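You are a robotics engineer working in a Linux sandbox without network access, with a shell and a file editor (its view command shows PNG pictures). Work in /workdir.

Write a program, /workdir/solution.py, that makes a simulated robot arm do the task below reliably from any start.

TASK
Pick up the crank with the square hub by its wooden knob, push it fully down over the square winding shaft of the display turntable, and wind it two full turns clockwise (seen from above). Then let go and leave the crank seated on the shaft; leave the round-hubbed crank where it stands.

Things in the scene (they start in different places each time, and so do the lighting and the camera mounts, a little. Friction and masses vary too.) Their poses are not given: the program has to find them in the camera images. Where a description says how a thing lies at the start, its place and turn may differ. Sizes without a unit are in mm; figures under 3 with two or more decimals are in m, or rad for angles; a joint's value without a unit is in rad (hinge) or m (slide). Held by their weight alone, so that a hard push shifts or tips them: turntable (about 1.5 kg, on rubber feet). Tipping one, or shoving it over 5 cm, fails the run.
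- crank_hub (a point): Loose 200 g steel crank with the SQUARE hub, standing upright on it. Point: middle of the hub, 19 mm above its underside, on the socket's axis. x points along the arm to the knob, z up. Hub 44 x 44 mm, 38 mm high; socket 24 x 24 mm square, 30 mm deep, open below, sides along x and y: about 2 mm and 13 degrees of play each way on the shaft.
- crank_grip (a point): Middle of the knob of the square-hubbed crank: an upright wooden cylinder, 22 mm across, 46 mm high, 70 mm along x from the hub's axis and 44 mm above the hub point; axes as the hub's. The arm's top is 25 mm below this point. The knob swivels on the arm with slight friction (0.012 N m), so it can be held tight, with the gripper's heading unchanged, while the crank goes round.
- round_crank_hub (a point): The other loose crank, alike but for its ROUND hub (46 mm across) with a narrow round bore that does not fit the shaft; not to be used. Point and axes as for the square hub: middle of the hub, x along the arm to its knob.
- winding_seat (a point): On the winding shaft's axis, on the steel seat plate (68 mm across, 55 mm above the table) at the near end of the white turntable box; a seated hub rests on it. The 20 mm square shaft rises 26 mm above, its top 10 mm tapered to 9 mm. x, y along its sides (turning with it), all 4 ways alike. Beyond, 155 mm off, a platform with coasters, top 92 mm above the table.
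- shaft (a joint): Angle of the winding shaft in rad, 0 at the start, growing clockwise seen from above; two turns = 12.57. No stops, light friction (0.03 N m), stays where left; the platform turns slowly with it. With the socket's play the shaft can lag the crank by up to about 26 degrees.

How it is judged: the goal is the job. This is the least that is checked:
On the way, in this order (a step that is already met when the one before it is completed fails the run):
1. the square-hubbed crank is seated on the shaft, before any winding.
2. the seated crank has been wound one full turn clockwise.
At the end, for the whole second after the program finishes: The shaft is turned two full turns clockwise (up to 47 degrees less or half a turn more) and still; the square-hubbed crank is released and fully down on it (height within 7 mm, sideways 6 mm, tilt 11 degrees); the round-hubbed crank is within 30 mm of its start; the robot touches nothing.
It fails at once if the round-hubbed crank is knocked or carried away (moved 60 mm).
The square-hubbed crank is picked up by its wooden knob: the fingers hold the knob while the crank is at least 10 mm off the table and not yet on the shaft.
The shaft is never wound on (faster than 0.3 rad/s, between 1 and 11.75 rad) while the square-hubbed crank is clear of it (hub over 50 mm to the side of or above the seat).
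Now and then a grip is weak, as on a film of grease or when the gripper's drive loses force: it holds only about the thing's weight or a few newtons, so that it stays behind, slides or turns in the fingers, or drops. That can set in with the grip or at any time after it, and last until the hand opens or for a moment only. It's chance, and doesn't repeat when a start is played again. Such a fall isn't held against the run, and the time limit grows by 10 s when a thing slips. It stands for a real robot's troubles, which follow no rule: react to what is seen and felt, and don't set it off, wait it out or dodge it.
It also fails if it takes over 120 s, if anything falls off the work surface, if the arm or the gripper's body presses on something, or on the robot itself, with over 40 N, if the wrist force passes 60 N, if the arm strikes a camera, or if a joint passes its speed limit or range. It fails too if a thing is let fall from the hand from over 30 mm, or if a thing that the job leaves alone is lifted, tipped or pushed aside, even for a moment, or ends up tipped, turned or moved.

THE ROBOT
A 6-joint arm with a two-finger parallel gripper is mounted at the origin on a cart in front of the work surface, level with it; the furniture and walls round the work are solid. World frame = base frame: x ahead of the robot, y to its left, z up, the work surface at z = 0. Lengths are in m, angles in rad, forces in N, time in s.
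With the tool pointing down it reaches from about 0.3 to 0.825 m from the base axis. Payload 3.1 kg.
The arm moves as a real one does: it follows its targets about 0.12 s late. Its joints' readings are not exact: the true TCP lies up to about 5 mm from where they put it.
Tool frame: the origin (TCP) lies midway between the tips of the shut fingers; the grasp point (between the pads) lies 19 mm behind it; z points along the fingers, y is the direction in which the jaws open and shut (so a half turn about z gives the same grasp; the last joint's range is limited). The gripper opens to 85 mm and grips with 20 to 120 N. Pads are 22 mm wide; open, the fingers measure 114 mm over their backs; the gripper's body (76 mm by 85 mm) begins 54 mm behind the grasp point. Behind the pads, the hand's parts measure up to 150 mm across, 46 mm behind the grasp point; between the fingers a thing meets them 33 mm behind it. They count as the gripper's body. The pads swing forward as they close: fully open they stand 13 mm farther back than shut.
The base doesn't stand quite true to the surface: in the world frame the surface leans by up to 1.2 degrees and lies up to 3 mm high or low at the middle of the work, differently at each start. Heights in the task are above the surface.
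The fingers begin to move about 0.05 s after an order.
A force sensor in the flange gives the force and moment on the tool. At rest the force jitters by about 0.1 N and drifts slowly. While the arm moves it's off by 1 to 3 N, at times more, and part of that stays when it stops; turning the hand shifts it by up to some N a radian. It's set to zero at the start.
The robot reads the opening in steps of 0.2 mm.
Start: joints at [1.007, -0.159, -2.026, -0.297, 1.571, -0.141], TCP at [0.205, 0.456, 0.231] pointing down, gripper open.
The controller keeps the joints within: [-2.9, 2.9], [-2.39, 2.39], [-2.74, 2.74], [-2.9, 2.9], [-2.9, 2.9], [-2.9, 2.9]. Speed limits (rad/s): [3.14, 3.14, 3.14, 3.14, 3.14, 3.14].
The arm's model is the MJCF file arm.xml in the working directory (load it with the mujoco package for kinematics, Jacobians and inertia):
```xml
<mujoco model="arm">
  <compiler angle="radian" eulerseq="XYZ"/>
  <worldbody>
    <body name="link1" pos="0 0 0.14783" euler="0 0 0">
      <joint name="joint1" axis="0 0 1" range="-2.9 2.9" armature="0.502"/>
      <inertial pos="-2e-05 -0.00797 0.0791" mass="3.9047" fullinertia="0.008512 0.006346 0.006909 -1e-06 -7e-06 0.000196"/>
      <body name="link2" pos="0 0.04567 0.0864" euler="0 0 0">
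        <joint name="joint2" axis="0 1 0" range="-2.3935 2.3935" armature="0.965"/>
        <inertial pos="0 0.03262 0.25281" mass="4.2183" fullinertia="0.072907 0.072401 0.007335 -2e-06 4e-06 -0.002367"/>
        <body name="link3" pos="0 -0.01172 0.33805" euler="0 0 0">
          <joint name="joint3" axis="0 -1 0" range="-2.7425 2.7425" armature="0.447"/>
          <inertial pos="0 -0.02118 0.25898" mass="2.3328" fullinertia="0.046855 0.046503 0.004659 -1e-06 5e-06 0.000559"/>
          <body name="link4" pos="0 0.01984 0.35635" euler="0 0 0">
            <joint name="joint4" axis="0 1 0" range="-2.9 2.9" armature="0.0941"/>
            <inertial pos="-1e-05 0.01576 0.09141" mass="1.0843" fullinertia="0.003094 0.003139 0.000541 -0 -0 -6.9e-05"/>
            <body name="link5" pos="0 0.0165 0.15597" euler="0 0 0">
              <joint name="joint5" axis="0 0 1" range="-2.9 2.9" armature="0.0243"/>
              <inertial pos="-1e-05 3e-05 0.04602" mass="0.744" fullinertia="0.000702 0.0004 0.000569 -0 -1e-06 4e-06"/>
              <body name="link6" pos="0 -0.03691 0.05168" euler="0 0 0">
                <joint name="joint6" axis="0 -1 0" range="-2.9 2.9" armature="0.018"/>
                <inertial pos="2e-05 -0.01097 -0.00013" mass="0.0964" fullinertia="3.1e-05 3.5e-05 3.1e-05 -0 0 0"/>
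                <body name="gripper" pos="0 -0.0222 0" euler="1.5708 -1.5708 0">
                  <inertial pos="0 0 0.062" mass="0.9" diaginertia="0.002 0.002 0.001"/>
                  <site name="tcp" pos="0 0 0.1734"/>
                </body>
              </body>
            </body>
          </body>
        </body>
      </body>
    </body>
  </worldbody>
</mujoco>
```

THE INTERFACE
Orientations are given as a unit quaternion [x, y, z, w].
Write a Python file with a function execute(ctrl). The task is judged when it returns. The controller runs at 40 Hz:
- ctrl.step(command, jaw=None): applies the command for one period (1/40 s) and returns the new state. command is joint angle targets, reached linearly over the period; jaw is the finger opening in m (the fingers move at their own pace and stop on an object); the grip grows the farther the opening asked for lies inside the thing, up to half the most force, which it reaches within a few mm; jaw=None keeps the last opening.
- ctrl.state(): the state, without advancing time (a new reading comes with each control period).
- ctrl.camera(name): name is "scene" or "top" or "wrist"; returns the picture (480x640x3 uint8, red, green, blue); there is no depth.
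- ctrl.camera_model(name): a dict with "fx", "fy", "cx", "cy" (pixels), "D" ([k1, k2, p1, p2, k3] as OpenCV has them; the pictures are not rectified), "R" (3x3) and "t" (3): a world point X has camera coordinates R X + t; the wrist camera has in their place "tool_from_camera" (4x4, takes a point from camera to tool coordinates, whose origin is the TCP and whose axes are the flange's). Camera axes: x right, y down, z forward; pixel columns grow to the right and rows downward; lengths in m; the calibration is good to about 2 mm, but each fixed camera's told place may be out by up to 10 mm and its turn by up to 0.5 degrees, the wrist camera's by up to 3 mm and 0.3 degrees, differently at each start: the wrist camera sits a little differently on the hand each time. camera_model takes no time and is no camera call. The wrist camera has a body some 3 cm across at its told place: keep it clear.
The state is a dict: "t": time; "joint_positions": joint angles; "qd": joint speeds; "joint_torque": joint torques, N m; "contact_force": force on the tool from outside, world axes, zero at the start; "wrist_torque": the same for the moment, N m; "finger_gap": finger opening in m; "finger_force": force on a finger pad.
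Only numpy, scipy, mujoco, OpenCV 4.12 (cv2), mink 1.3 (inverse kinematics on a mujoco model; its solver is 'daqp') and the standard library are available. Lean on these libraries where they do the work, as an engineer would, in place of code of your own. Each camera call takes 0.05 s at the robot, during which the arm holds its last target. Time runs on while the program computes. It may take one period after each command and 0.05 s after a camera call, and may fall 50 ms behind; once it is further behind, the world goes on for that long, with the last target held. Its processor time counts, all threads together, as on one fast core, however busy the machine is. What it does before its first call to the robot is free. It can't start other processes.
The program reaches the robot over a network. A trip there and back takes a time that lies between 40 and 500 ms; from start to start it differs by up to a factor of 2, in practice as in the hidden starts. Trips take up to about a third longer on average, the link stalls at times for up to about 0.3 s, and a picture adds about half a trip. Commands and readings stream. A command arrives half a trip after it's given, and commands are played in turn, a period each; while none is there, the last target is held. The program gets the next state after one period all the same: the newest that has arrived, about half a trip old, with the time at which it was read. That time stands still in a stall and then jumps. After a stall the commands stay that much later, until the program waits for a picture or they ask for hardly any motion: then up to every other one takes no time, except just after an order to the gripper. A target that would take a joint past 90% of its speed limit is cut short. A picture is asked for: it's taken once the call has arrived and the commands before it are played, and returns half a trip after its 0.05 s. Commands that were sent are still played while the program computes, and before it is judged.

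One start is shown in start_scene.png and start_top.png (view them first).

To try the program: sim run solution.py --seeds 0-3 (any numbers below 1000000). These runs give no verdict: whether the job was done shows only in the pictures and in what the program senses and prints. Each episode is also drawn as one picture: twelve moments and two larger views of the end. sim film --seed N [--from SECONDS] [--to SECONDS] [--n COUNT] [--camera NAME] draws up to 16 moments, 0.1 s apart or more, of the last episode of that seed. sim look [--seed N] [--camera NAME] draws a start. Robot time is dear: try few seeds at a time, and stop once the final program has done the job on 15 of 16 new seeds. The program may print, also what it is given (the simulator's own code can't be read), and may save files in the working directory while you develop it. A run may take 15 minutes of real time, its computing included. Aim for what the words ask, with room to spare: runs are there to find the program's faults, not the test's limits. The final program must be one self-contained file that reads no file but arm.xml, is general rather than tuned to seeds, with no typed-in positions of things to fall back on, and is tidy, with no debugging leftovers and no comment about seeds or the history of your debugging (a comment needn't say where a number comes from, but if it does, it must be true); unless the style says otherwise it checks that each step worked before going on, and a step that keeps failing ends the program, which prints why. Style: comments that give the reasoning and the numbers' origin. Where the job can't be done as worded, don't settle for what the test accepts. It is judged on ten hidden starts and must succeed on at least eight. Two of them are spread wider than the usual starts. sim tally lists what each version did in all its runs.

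View /workdir/start_scene.png

View /workdir/start_top.png

```bash
cd /workdir; ls -la; cat arm.xml; sim --help; nproc
```

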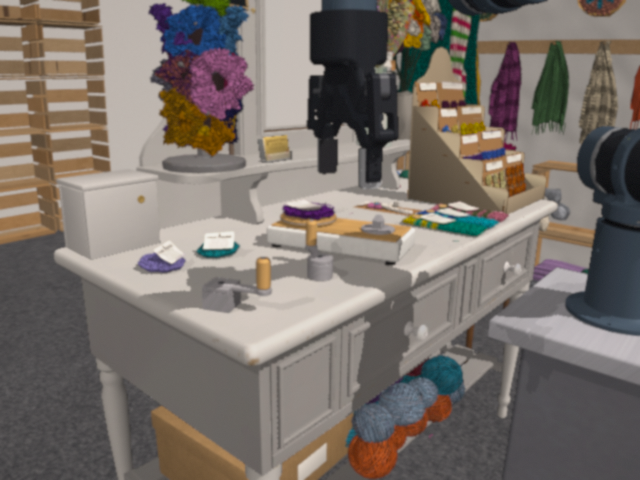

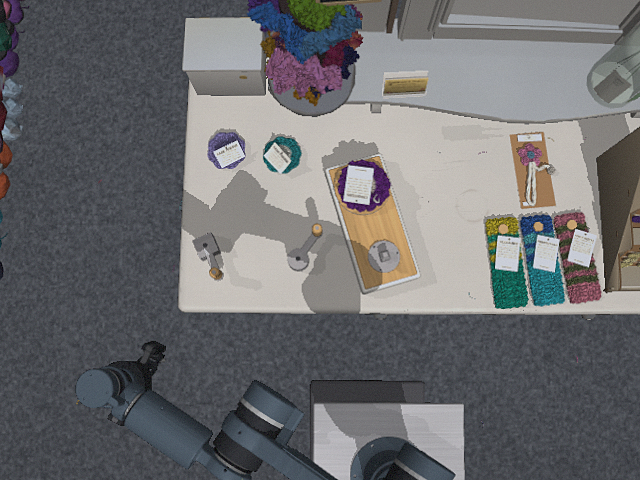

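```text
total 936
drwxr-xr-x  3 agent agent   4096 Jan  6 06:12 .
drwxr-xr-x 23 root  root    4096 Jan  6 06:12 ..
-rw-r--r--  1 agent agent   2083 Jan  1  1970 arm.xml
drwxr-xr-x  2 agent agent   4096 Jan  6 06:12 pics
-rw-r--r--  1 agent agent 385156 Jan  1  1970 start_scene.png
-rw-r--r--  1 agent agent 548967 Jan  1  1970 start_top.png
<mujoco model="arm">
  <compiler angle="radian" eulerseq="XYZ"/>
  <worldbody>
    <body name="link1" pos="0 0 0.14783" euler="0 0 0">
      <joint name="joint1" axis="0 0 1" range="-2.9 2.9" armature="0.502"/>
      <inertial pos="-2e-05 -0.00797 0.0791" mass="3.9047" fullinertia="0.008512 0.006346 0.006909 -1e-06 -7e-06 0.000196"/>
      <body name="link2" pos="0 0.04567 0.0864" euler="0 0 0">
        <joint name="joint2" axis="0 1 0" range="-2.3935 2.3935" armature="0.965"/>
        <inertial pos="0 0.03262 0.25281" mass="4.2183" fullinertia="0.072907 0.072401 0.007335 -2e-06 4e-06 -0.002367"/>
        <body name="link3" pos="0 -0.01172 0.33805" euler="0 0 0">
          <joint name="joint3" axis="0 -1 0" range="-2.7425 2.7425" armature="0.447"/>
          <inertial pos="0 -0.02118 0.25898" mass="2.3328" fullinertia="0.046855 0.046503 0.004659 -1e-06 5e-06 0.000559"/>
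          <body name="link4" pos="0 0.01984 0.35635" euler="0 0 0">
            <joint name="joint4" axis="0 1 0" range="-2.9 2.9" armature="0.0941"/>
            <inertial pos="-1e-05 0.01576 0.09141" mass="1.0843" fullinertia="0.003094 0.003139 0.000541 -0 -0 -6.9e-05"/>
            <body name="link5" pos="0 0.0165 0.15597" euler="0 0 0">
              <joint name="joint5" axis="0 0 1" range="-2.9 2.9" armature="0.0243"/>
              <inertial pos="-1e-05 3e-05 0.04602" mass="0.744" fullinertia="0.000702 0.0004 0.000569 -0 -1e-06 4e-06"/>
              <body name="link6" pos="0 -0.03691 0.05168" euler="0 0 0">
                <joint name="joint6" axis="0 -1 0" range="-2.9 2.9" armature="0.018"/>
                <inertial pos="2e-05 -0.01097 -0.00013" mass="0.0964" fullinertia="3.1e-05 3.5e-05 3.1e-05 -0 0 0"/>
                <body name="gripper" pos="0 -0.0222 0" euler="1.5708 -1.5708 0">
                  <inertial pos="0 0 0.062" mass="0.9" diaginertia="0.002 0.002 0.001"/>
                  <site name="tcp" pos="0 0 0.1734"/>
                </body>
              </body>
            </body>
          </body>
        </body>
      </body>
    </body>
  </worldbody>
</mujoco>usage: sim [-h] {run,look,film,tally} ...

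positional arguments:
  {run,look,film,tally}

options:
  -h, --help            show this help message and exit
4
```

```bash
cd /workdir; for c in run look film tally; do sim $c --help; done; ls pics; python -c "import sys;print(sys.version)"; pip list 2>/dev/null
```

```text
usage: sim run [-h] [--seeds SEEDS] [--film] program

positional arguments:
  program

options:
  -h, --help     show this help message and exit
  --seeds SEEDS
  --film
usage: sim look [-h] [--seed SEED] [--camera CAMERA]

options:
  -h, --help       show this help message and exit
  --seed SEED
  --camera CAMERA
usage: sim film [-h] [--seed SEED] [--from START] [--to STOP] [--n N]
                [--camera CAMERA]

options:
  -h, --help       show this help message and exit
  --seed SEED
  --from START
  --to STOP
  --n N
  --camera CAMERA
usage: sim tally [-h] [program]

positional arguments:
  program

options:
  -h, --help  show this help message and exit
3.13.15 (main, Aug  5 2026, 12:25:43) [GCC 15.3.0]
```

```bash
cd /workdir; for s in 1 2 3 4 5 6; do sim look --seed $s --camera top; done; sim look --seed 1 --camera wrist; ls pics
```

```text
picture: /workdir/pics/look_1.png
picture: /workdir/pics/look_2.png
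picture: /workdir/pics/look_3.png
picture: /workdir/pics/look_4.png
picture: /workdir/pics/look_5.png
picture: /workdir/pics/look_6.png
picture: /workdir/pics/look_7.png
look_1.png
look_2.png
look_3.png
look_4.png
look_5.png
look_6.png
look_7.png
```

```bash
cd /workdir; python -c "
import cv2,numpy as np
I=[cv2.imread(f'pics/look_{i}.png') for i in range(1,8)]
print([i.shape for i in I])
cv2.imwrite('m.png',np.vstack([np.hstack(I[0:3]),np.hstack(I[3:6])]))"
```

View /workdir/m.png

View /workdir/pics/look_7.png

```text
[(480, 640, 3), (480, 640, 3), (480, 640, 3), (480, 640, 3), (480, 640, 3), (480, 640, 3), (480, 640, 3)]
```

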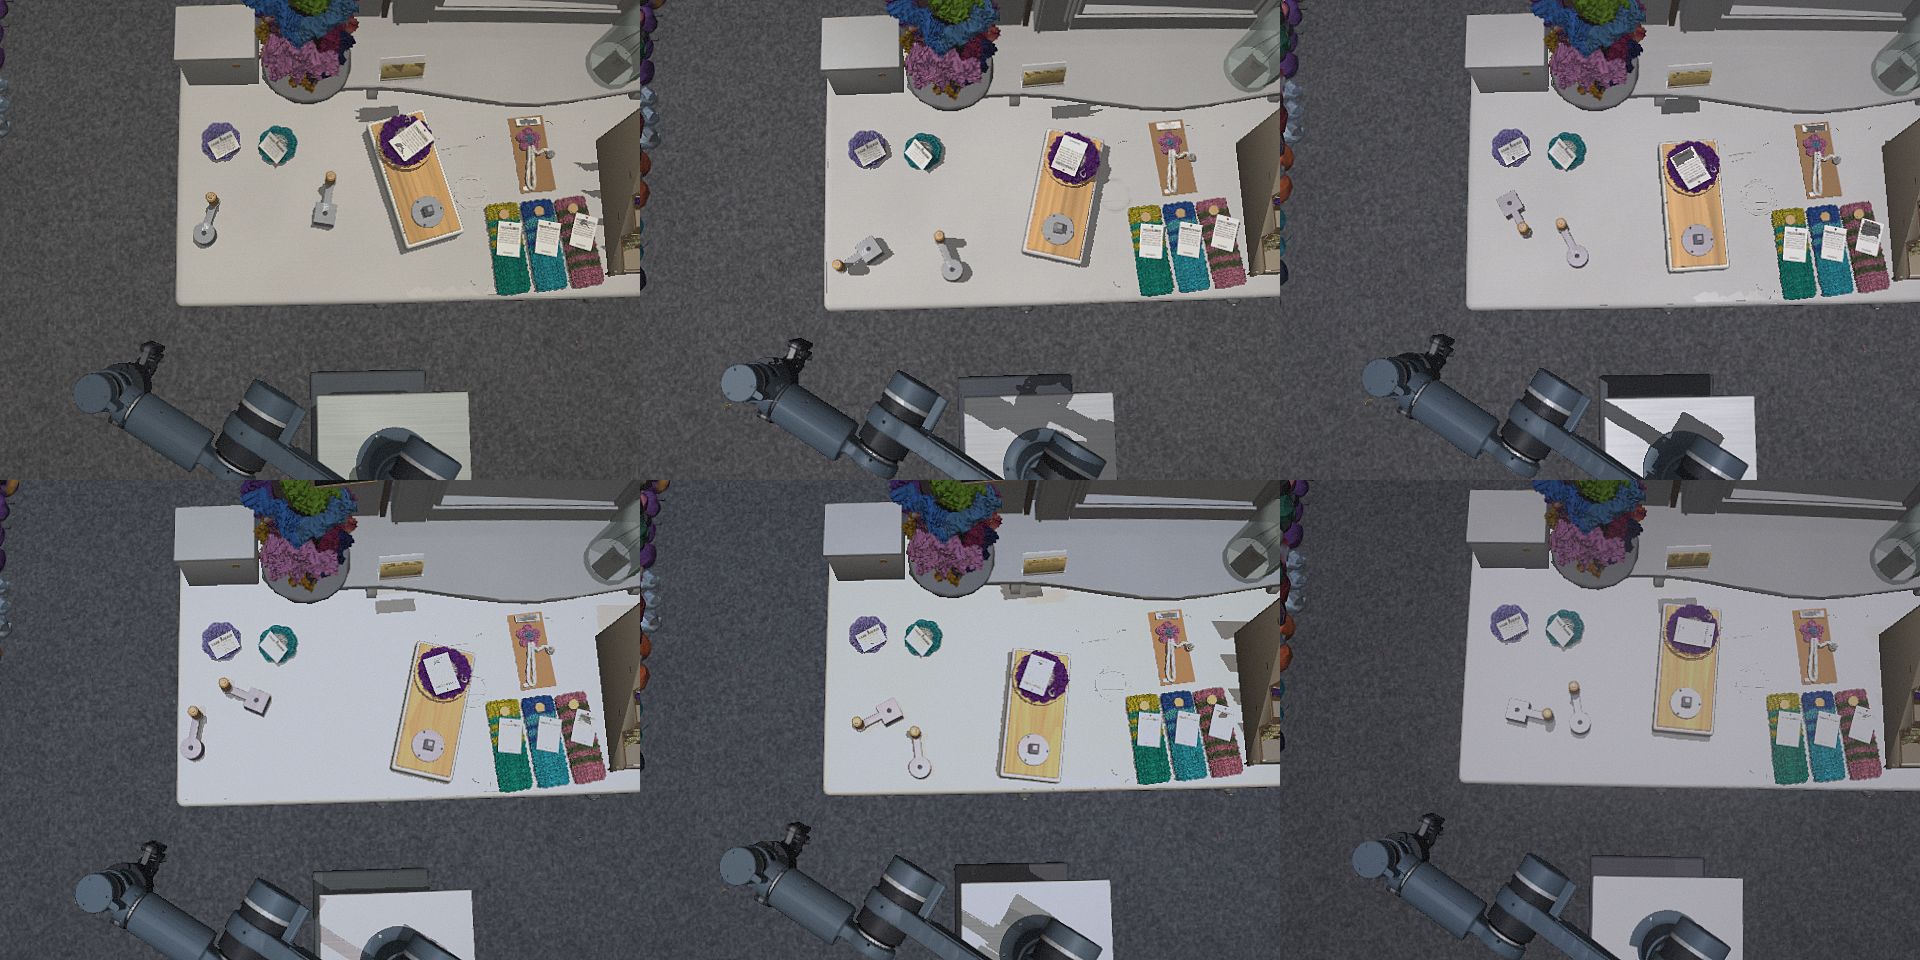

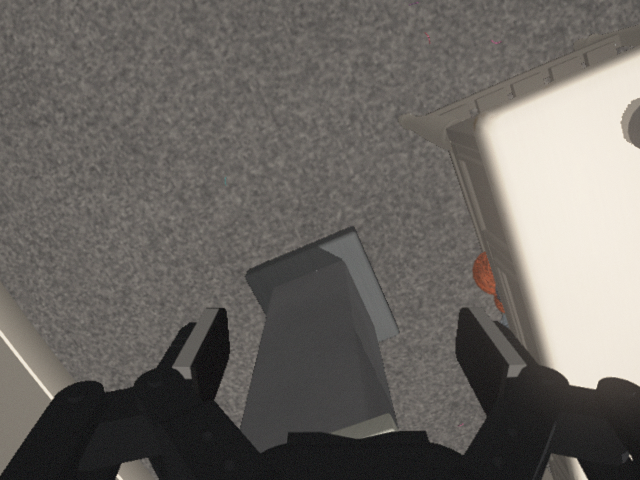

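```bash
cd /workdir; mkdir -p dev data; cat > dev/ex1.py <<'E'
import numpy as np, mujoco, mink, cv2, pickle
from scipy.spatial.transform import Rotation as Rot
m=mujoco.MjModel.from_xml_path('arm.xml'); cfg=mink.Configuration(m)
task=mink.FrameTask('tcp','site',1.0,1.0)
def fk(q):
    cfg.update(q); return cfg.get_transform_frame_to_world('tcp','site').as_matrix()
def ik(T,q):
    cfg.update(q); task.set_target(mink.SE3.from_matrix(T))
    for i in range(4): cfg.integrate_inplace(mink.solve_ik(cfg,[task],1.0,'daqp',1e-6,limits=[]),1.0)
    return cfg.q.copy()
def pose(p,h):
    T=np.eye(4); c,s=np.cos(h),np.sin(h); T[:3,:3]=[[c,s,0],[s,-c,0],[0,0,-1]]; T[:3,3]=p; return T
def execute(ctrl):
    np.set_printoptions(precision=4,suppress=True)
    M={n:ctrl.camera_model(n) for n in('top','scene','wrist')}
    print(M)
    s=ctrl.state(); print(s); q=np.array(s['joint_positions']); T=fk(q); print(T)
    D={'M':M,'top':ctrl.camera('top'),'scene':ctrl.camera('scene'),'w':[]}
    pickle.dump(D,open('data/ex1.pkl','wb'))
E
sim run dev/ex1.py --seeds 1
```

```text
seed 1: ran (2.22 s)
  peaks (forces smoothed over 0.04 s; joint_speed as a share of its limit): {'wrist_N': 1.2, 'joint_speed': 0.01}
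  printed:
    {'top': {'fx': 645.0597156130037, 'fy': 645.0597156130037, 'cx': 320.0963929386248, 'cy': 243.201881601557, 'D': array([-0.1109,  0.    ,  0.    ,  0.    ,  0.    ]), 'R': array([[-0.0189, -0.9998,  0.0026],
           [-0.9907,  0.0184, -0.1352],
           [ 0.1351, -0.0052, -0.9908]]), 't': array([0.1667, 0.4555, 1.3197])}, 'scene': {'fx': 529.8825944545125, 'fy': 529.8825944545125, 'cx': 320.7483477800495, 'cy': 228.111490876813, 'D': array([-0.0965,  0.    ,  0.    ,  0.    ,  0.    ]), 'R': array([[-0.7564, -0.6541,  0.007 ],
           [-0.1887,  0.2079, -0.9598],
           [ 0.6263, -0.7273, -0.2807]]), 't': array([0.4892, 0.1205, 0.7672])}, 'wrist': {'fx': 397.1720743502043, 'fy': 397.1720743502043, 'cx': 321.74959495764256, 'cy': 231.79394762643074, 'D': array([-0.0714,  0.    ,  0.    ,  0.    ,  0.    ]), 'tool_from_camera': array([[-0.0004, -0.9527, -0.304 ,  0.0786],
           [ 1.    , -0.0004, -0.0003, -0.0106],
           [ 0.0001, -0.304 ,  0.9527, -0.1428],
           [ 0.    ,  0.    ,  0.    ,  1.    ]])}}
    {'t': 0.0, 'joint_positions': array([ 1.0118, -0.1533, -2.0328, -0.2893,  1.5744, -0.141 ]), 'qd': array([ 0.0025,  0.0228, -0.0261,  0.0166, -0.0007,  0.0015]), 'joint_torque': array([ -0.2552, -13.8531,  18.2355,  -4.4466,  -0.0031,   0.0063]), 'contact_force': array([0., 0., 0.]), 'wrist_torque': array([0.005 , 0.0033, 0.0019]), 'finger_force': 0.0, 'finger_gap': 0.085405}
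    [[ 0.4058  0.9138 -0.0134  0.2001]
     [ 0.9138 -0.406  -0.0146  0.454 ]
     [-0.0188 -0.0063 -0.9998  0.2235]
     [ 0.      0.      0.      1.    ]]
1 run
```

```bash
cd /workdir; cat > dev/ex2.py <<'E'
exec(open('dev/ex1.py').read().split('def execute')[0])
E
python - <<'E'
src=open('dev/ex1.py').read().split('def execute')[0]
src+='''
def back(M,px,z):
    K=np.array([[M['fx'],0,M['cx']],[0,M['fy'],M['cy']],[0,0,1]])
    n=cv2.undistortPoints(np.array([[px]],float),K,M['D'])[0,0]
    d=M['R'].T@np.r_[n,1]; o=-M['R'].T@M['t']; return o+d*(z-o[2])/d[2]
def execute(ctrl):
    np.set_printoptions(precision=4,suppress=True)
    M={n:ctrl.camera_model(n) for n in('top','scene','wrist')}
    s=ctrl.state(); q=np.array(s['joint_positions']); T=fk(q)
    D={'M':M,'top':ctrl.camera('top'),'scene':ctrl.camera('scene'),'w':[],'log':[]}
    S=dict(q=q,p=T[:3,3].copy(),h=np.arctan2(T[1,0],T[0,0]))
    def step(jaw=None):
        s=ctrl.step(S['q'],jaw); D['log'].append((S['q'].copy(),s)); return s
    def go(p,h,v=.25):
        p=np.array(p);p0,h0=S['p'],S['h']; n=int(40*max(.5,1.6*np.linalg.norm(p-p0)/v,1.6*abs(h-h0)/1.8))
        for i in range(1,n+1):
            u=i/n;u=u*u*(3-2*u); S['q']=ik(pose(p0+u*(p-p0),h0+u*(h-h0)),S['q']); step()
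        S['p'],S['h']=p,h
    def snap():
        for i in range(16): step()
        im=ctrl.camera('wrist'); s=step(); D['w'].append((im,s,S['q'].copy())); print(s['t'],S['p'],fk(s['joint_positions'])[:3,3]-S['p'],s['contact_force'])
    hub=back(M['top'],(325,213),.038); knob=back(M['top'],(330,177),.086); seat=back(M['top'],(428,211),.081); rh=back(M['top'],(204,234),.038)
    print(hub,knob,seat,np.linalg.norm((hub-knob)[:2]))
    def look(P,h,z): go([P[0]-.05*np.cos(h),P[1]-.05*np.sin(h),z],h); snap()
    look(rh,1.0,.2); look(rh,1.0,.12)
    go(S['p']+[0,0,.06],1.0)
    look(seat,0,.2); look(seat,0,.13); look(seat,-1.57,.13); look(seat,1.57,.13);look(seat,3.0,.14)
    h=np.arctan2(*(hub-knob)[1::-1]); h=(h+2.5)%(2*np.pi)-2.5; print(h)
    go([knob[0],knob[1],.18],h); snap(); go([knob[0],knob[1],.11],h); snap()
    D['top2']=ctrl.camera('top')
    pickle.dump(D,open('data/ex2.pkl','wb'))
'''
open('dev/ex2.py','w').write(src)
E
sim run dev/ex2.py --seeds 1
python -c "
import cv2,numpy as np,pickle
D=pickle.load(open('data/ex2.pkl','rb'));I=[w[0][:,:,::-1] for w in D['w']]
cv2.imwrite('m.png',np.vstack([np.hstack(I[0:3]),np.hstack(I[3:6]),np.hstack(I[6:9])]))
I=[cv2.resize(cv2.imread(f'pics/look_{i}.png')[130:310,170:490],None,fx=3,fy=3,interpolation=cv2.INTER_CUBIC) for i in range(1,7)]
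cv2.imwrite('m2.png',np.vstack([np.hstack(I[0:2]),np.hstack(I[2:4]),np.hstack(I[4:6])]))"
```

View /workdir/m.png

View /workdir/m2.png

```text
seed 1: ran (24.12 s)
  peaks (forces smoothed over 0.04 s; joint_speed as a share of its limit): {'wrist_N': 2.2, 'joint_speed': 0.58}
  printed:
    [0.5213 0.1467 0.038 ] [0.5868 0.1357 0.086 ] [ 0.5138 -0.0625  0.081 ] 0.0664566032028636
    3.4917 [0.4545 0.3587 0.2   ] [-0.0011  0.0013 -0.    ] [ 0.0223 -0.2364 -0.5121]
    4.8667 [0.4545 0.3587 0.12  ] [0.0003 0.0004 0.0006] [ 0.6463 -0.1722  0.2716]
    8.975 [ 0.4638 -0.0625  0.2   ] [-0.0002 -0.001  -0.    ] [-3.8046  0.1017 -0.6169]
    10.4167 [ 0.4638 -0.0625  0.13  ] [0.0002 0.     0.0004] [-2.3944 -0.2086 -0.1306]
    12.7417 [ 0.5138 -0.0125  0.13  ] [-0.0001  0.0001 -0.0002] [-4.9052  4.6581  0.5846]
    16.4167 [ 0.5138 -0.1125  0.13  ] [0.0001 0.0002 0.    ] [ 1.3387  1.0664 -0.2259]
    18.5833 [ 0.5633 -0.0696  0.14  ] [-0.0001 -0.0001 -0.    ] [ 1.0436  3.6687 -0.2546]
    2.974975473769323
    20.8167 [0.5868 0.1357 0.18  ] [-0.0001  0.0006 -0.    ] [ 0.9273  4.0548 -0.0284]
    22.2167 [0.5868 0.1357 0.11  ] [0.0002 0.0005 0.0005] [ 0.7357  5.2493 -0.2085]
seed 1 drawn, picture: /workdir/pics/film_2_1.png
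1 run
```

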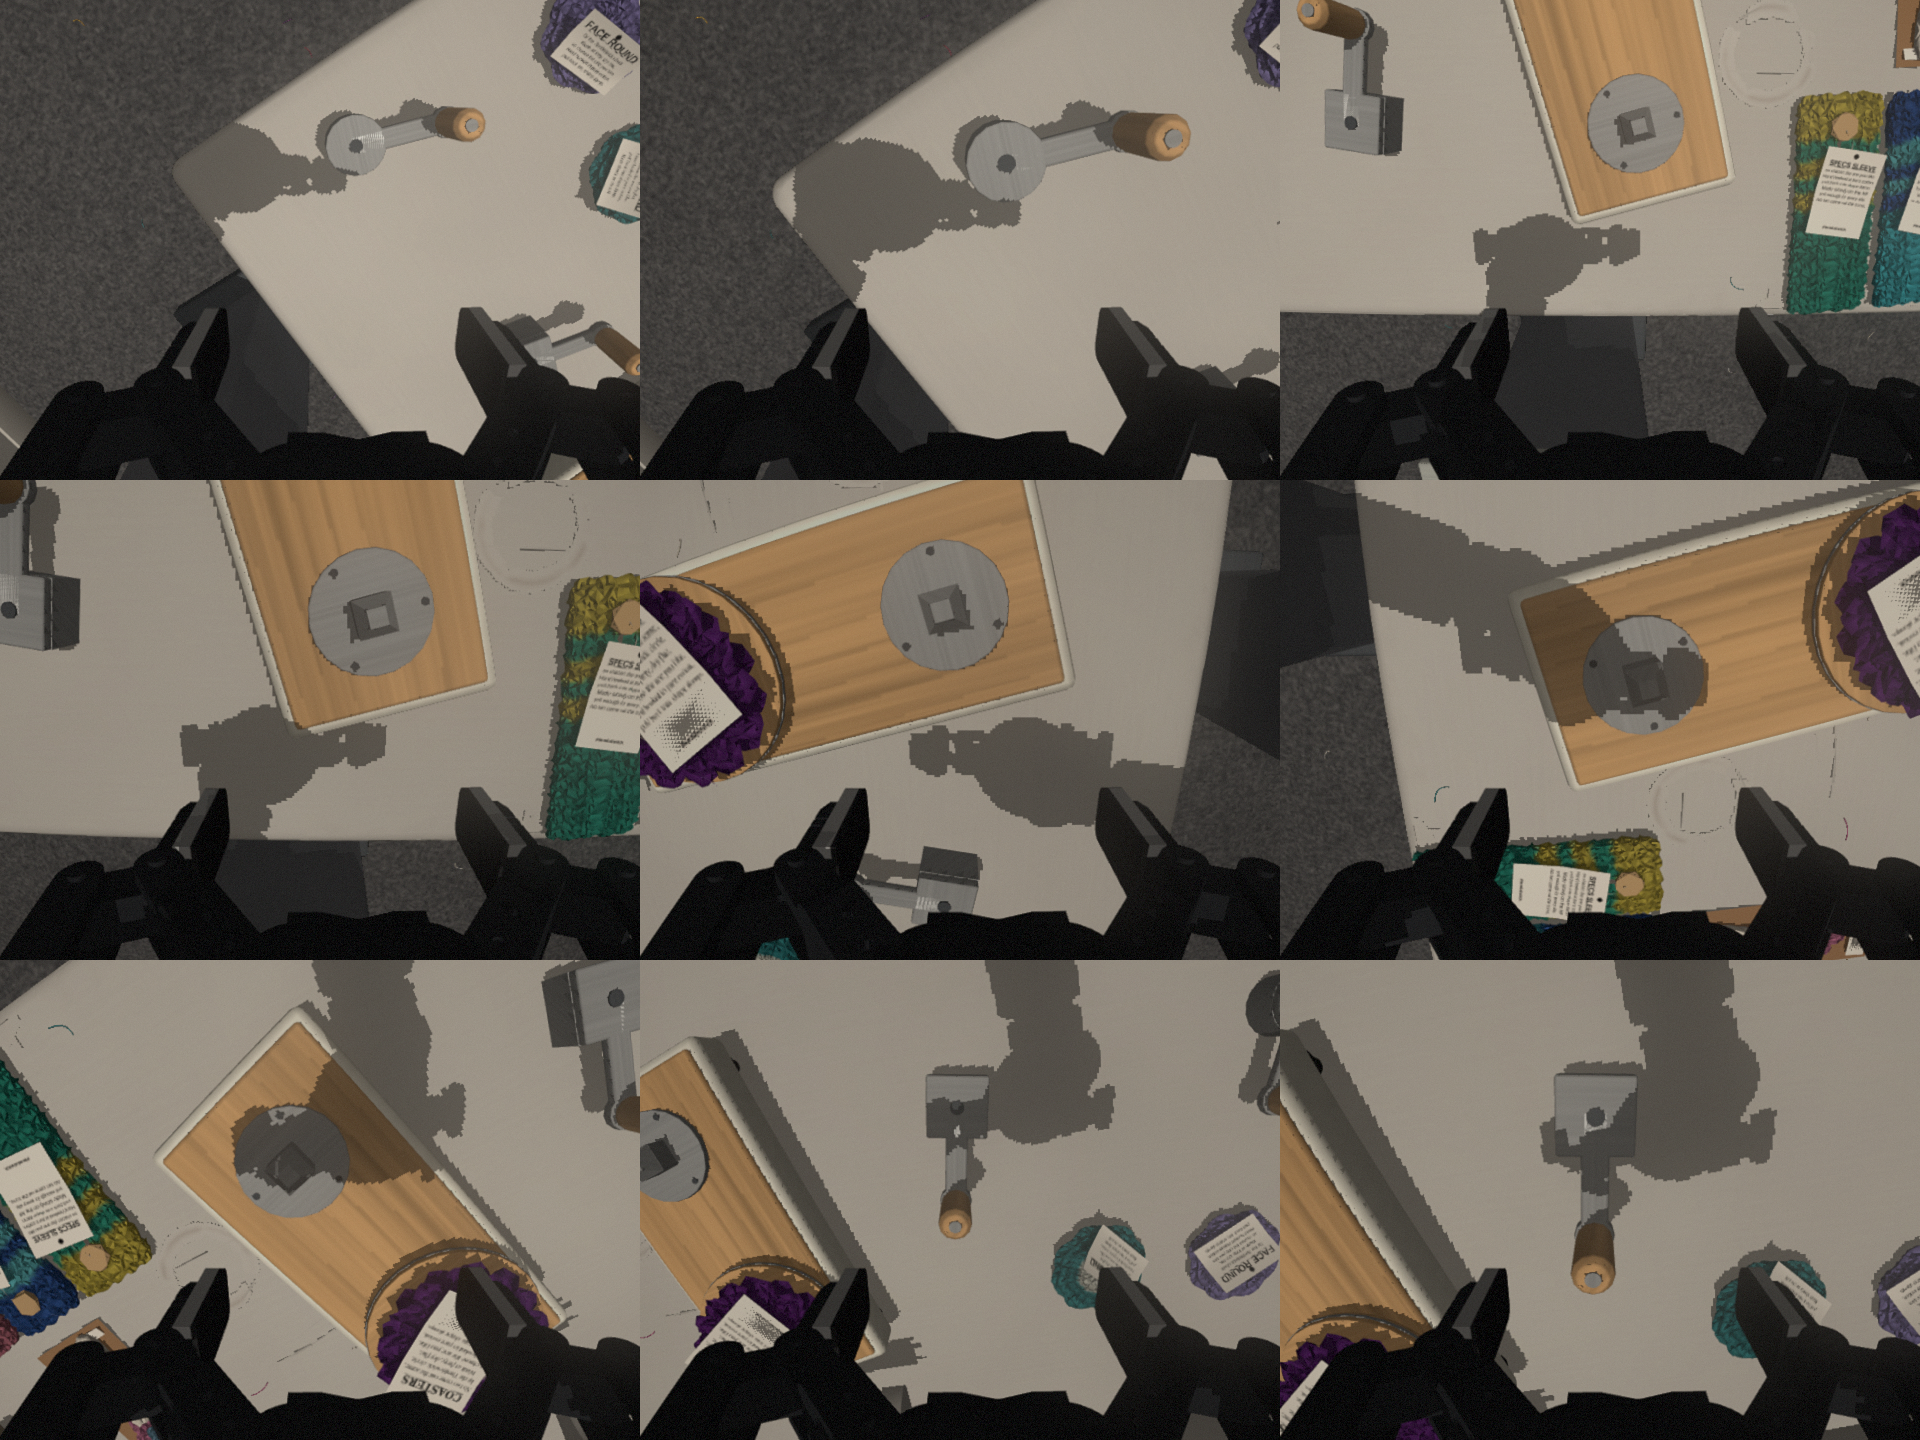

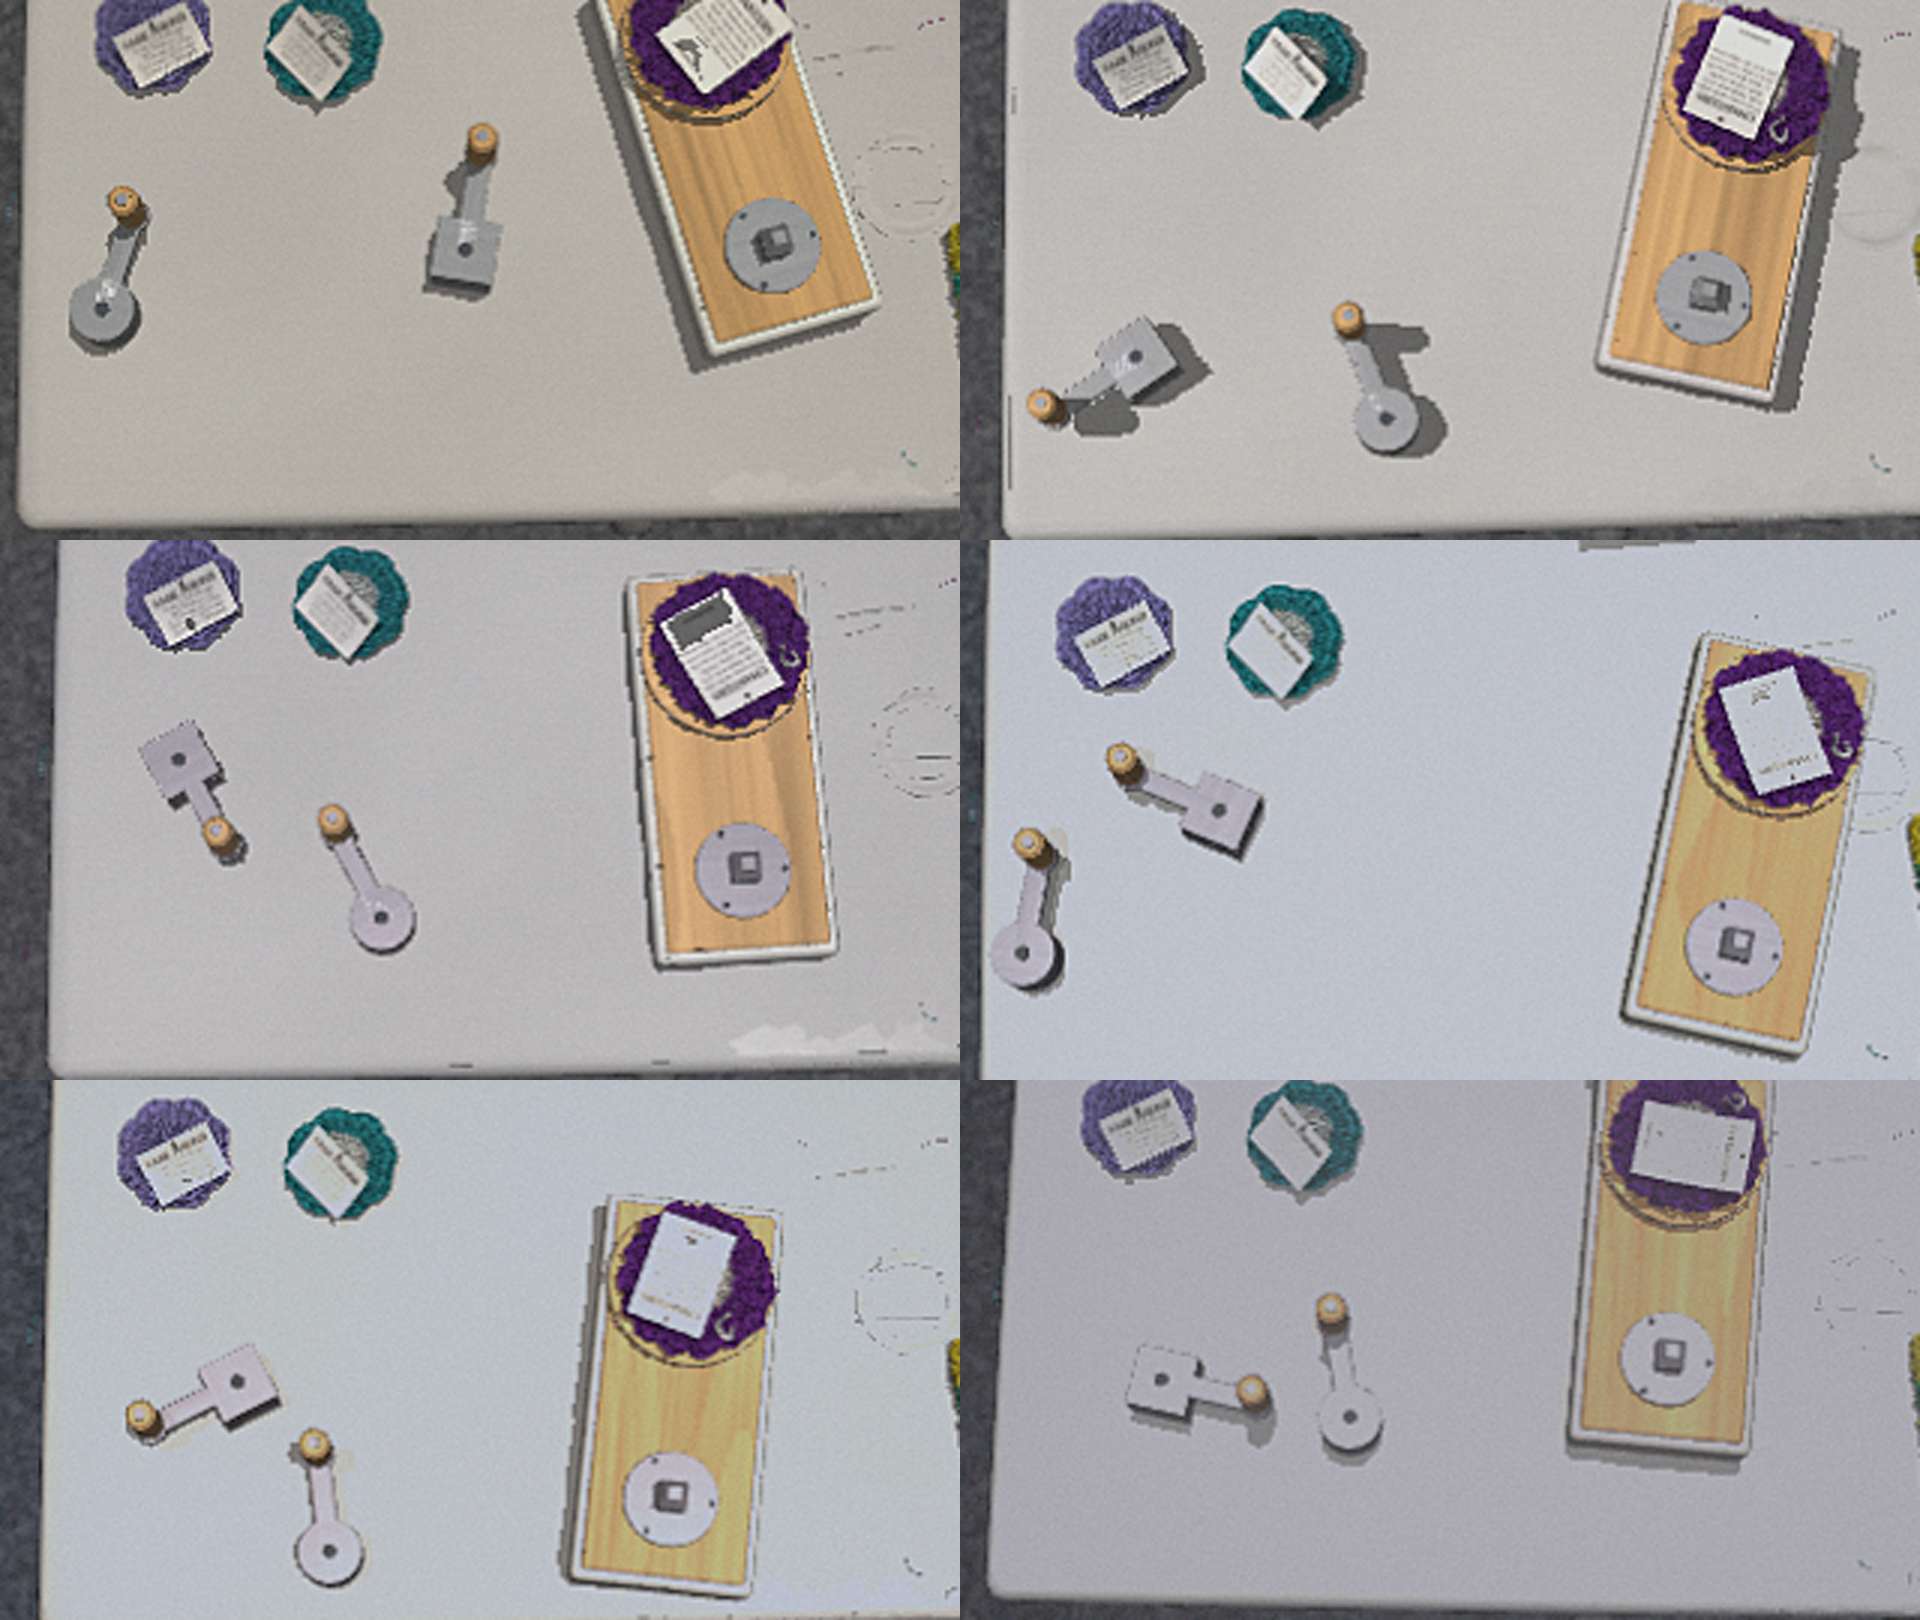

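```bash
cd /workdir; python -c "
import cv2,numpy as np,pickle
D=pickle.load(open('data/ex2.pkl','rb'));I=[w[0][:,:,::-1] for w in D['w']]
def c(i,x,y): return cv2.resize(I[i][y-80:y+80,x-80:x+80],None,fx=4,fy=4,interpolation=cv2.INTER_CUBIC)
cv2.imwrite('m.png',np.vstack([np.hstack([c(8,315,170),c(8,315,280),c(1,490,140)]),np.hstack([c(3,370,130),c(5,365,195),c(2,100,110)])]))
L=D['log'];Q=np.array([l[0] for l in L]);R=np.array([l[1]['joint_positions'] for l in L]);t=np.array([l[1]['t'] for l in L])
for a,b in((0,110),(170,330),(400,470),(480,620),(620,760)):
  print(min(range(30),key=lambda k:np.abs(R[a+k:b+k]-Q[a:b]).mean() if b+k<len(R) else 9))
print(len(L),np.round(np.diff(t)[:200],3))
print(np.std(R[-6:],0))
print(np.round([l[1]['contact_force'] for l in L[::20]],1))
print(np.round([l[1]['wrist_torque'] for l in L[::20]],2))
"
```

View /workdir/m.png

```text
18
18
19
17
0
678 [0.05  0.025 0.025 0.017 0.025 0.025 0.025 0.058 0.025 0.017 0.    0.
 0.008 0.025 0.025 0.025 0.1   0.017 0.017 0.025 0.025 0.042 0.025 0.025
 0.025 0.008 0.    0.017 0.025 0.025 0.083 0.025 0.017 0.025 0.025 0.025
 0.017 0.017 0.025 0.025 0.025 0.042 0.025 0.025 0.017 0.025 0.025 0.025
 0.033 0.025 0.025 0.025 0.    0.025 0.025 0.025 0.033 0.025 0.025 0.025
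 0.017 0.008 0.025 0.025 0.025 0.067 0.025 0.025 0.025 0.025 0.025 0.008
 0.017 0.025 0.025 0.025 0.025 0.025 0.025 0.025 0.05  0.025 0.025 0.025
 0.583 0.025 0.025 0.017 0.008 0.025 0.025 0.025 0.042 0.025 0.025 0.025
 0.025 0.025 0.025 0.025 0.025 0.025 0.025 0.033 0.025 0.025 0.017 0.017
 0.025 0.025 0.025 0.033 0.025 0.025 0.017 0.008 0.025 0.025 0.025 0.05
 0.025 0.483 0.025 0.008 0.025 0.025 0.025 0.025 0.025 0.025 0.025 0.025
 0.025 0.025 0.025 0.042 0.025 0.025 0.025 0.025 0.025 0.025 0.017 0.025
 0.025 0.025 0.025 0.025 0.025 0.025 0.033 0.025 0.025 0.025 0.008 0.025
 0.025 0.025 0.025 0.025 0.025 0.025 0.033 0.025 0.025 0.025 0.017 0.025
 0.025 0.025 0.042 0.025 0.025 0.017 0.025 0.025 0.025 0.033 0.025 0.025
 0.025 0.025 0.025 0.025 0.025 0.008 0.025 0.025 0.025 0.042 0.025 0.025
 0.017 0.    0.017 0.025 0.025 0.025 0.058 0.025]
[4.26423527e-05 1.11460053e-02 9.05584156e-03 1.97488397e-02
 1.04718215e-05 9.08080295e-07]
[[ 0.1  0.2 -1.2]
 [-0.3  0.8  0.5]
 [-1.3  1.1 -0.4]
 [ 1.1  0.9 -0.1]
 [ 0.1  0.7  0.1]
 [-0.3  0.4 -0.6]
 [ 0.3  0.1 -1.8]
 [ 0.5  0.1 -0. ]
 [ 0.4 -0.3 -0.4]
 [-0.6  0.7 -0.7]
 [-0.7  0.8 -0.9]
 [-1.8 -1.1 -1.5]
 [-2.7 -0.6  0. ]
 [-3.8 -0.4 -0.7]
 [-3.4 -0.4 -0.2]
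 [-3.3 -0.5 -1. ]
 [-2.2  0.1 -0.1]
 [-4.2  0.5 -0.2]
 [-4.8  2.1  0.4]
 [-4.9  4.8  0.1]
 [-3.9  4.3 -0.1]
 [-4.5  3.2 -1. ]
 [-4.5  1.3 -0.1]
 [-1.  -0.8 -0.3]
 [ 1.5 -0.1  0.1]
 [ 1.1  1.7 -1. ]
 [ 0.4  1.2 -0.3]
 [ 1.5  1.9 -1.7]
 [ 1.5  4.9  0. ]
 [ 0.9  3.5 -0.5]
 [ 1.2  3.  -1.1]
 [ 1.5  4.8 -0.3]
 [ 0.9  4.1 -0. ]
 [ 0.1  5.2 -0. ]]
[[-0.02 -0.02  0.  ]
 [ 0.01  0.03 -0.  ]
 [-0.04  0.    0.02]
 [-0.03 -0.02  0.02]
 [-0.04 -0.04  0.02]
 [-0.02  0.01  0.01]
 [-0.04 -0.01  0.01]
 [-0.03 -0.04  0.01]
 [-0.02 -0.01 -0.  ]
 [-0.02 -0.02  0.02]
 [-0.02 -0.02  0.01]
 [-0.05 -0.    0.01]
 [-0.05  0.    0.01]
 [-0.05  0.   -0.02]
 [-0.04  0.   -0.01]
 [-0.04  0.01 -0.02]
 [-0.04 -0.01 -0.  ]
 [-0.05  0.   -0.04]
 [-0.02  0.01 -0.08]
 [-0.02  0.01 -0.11]
 [-0.02  0.   -0.08]
 [-0.02  0.02 -0.08]
 [-0.03  0.01 -0.02]
 [-0.04 -0.    0.  ]
 [-0.04 -0.03 -0.  ]
 [-0.04 -0.01 -0.  ]
 [-0.03 -0.01 -0.  ]
 [-0.03 -0.04 -0.03]
 [-0.02 -0.02 -0.08]
 [-0.02 -0.02 -0.06]
 [-0.06 -0.02 -0.06]
 [-0.01 -0.04 -0.07]
 [-0.02 -0.02 -0.07]
 [-0.02  0.05 -0.09]]
```

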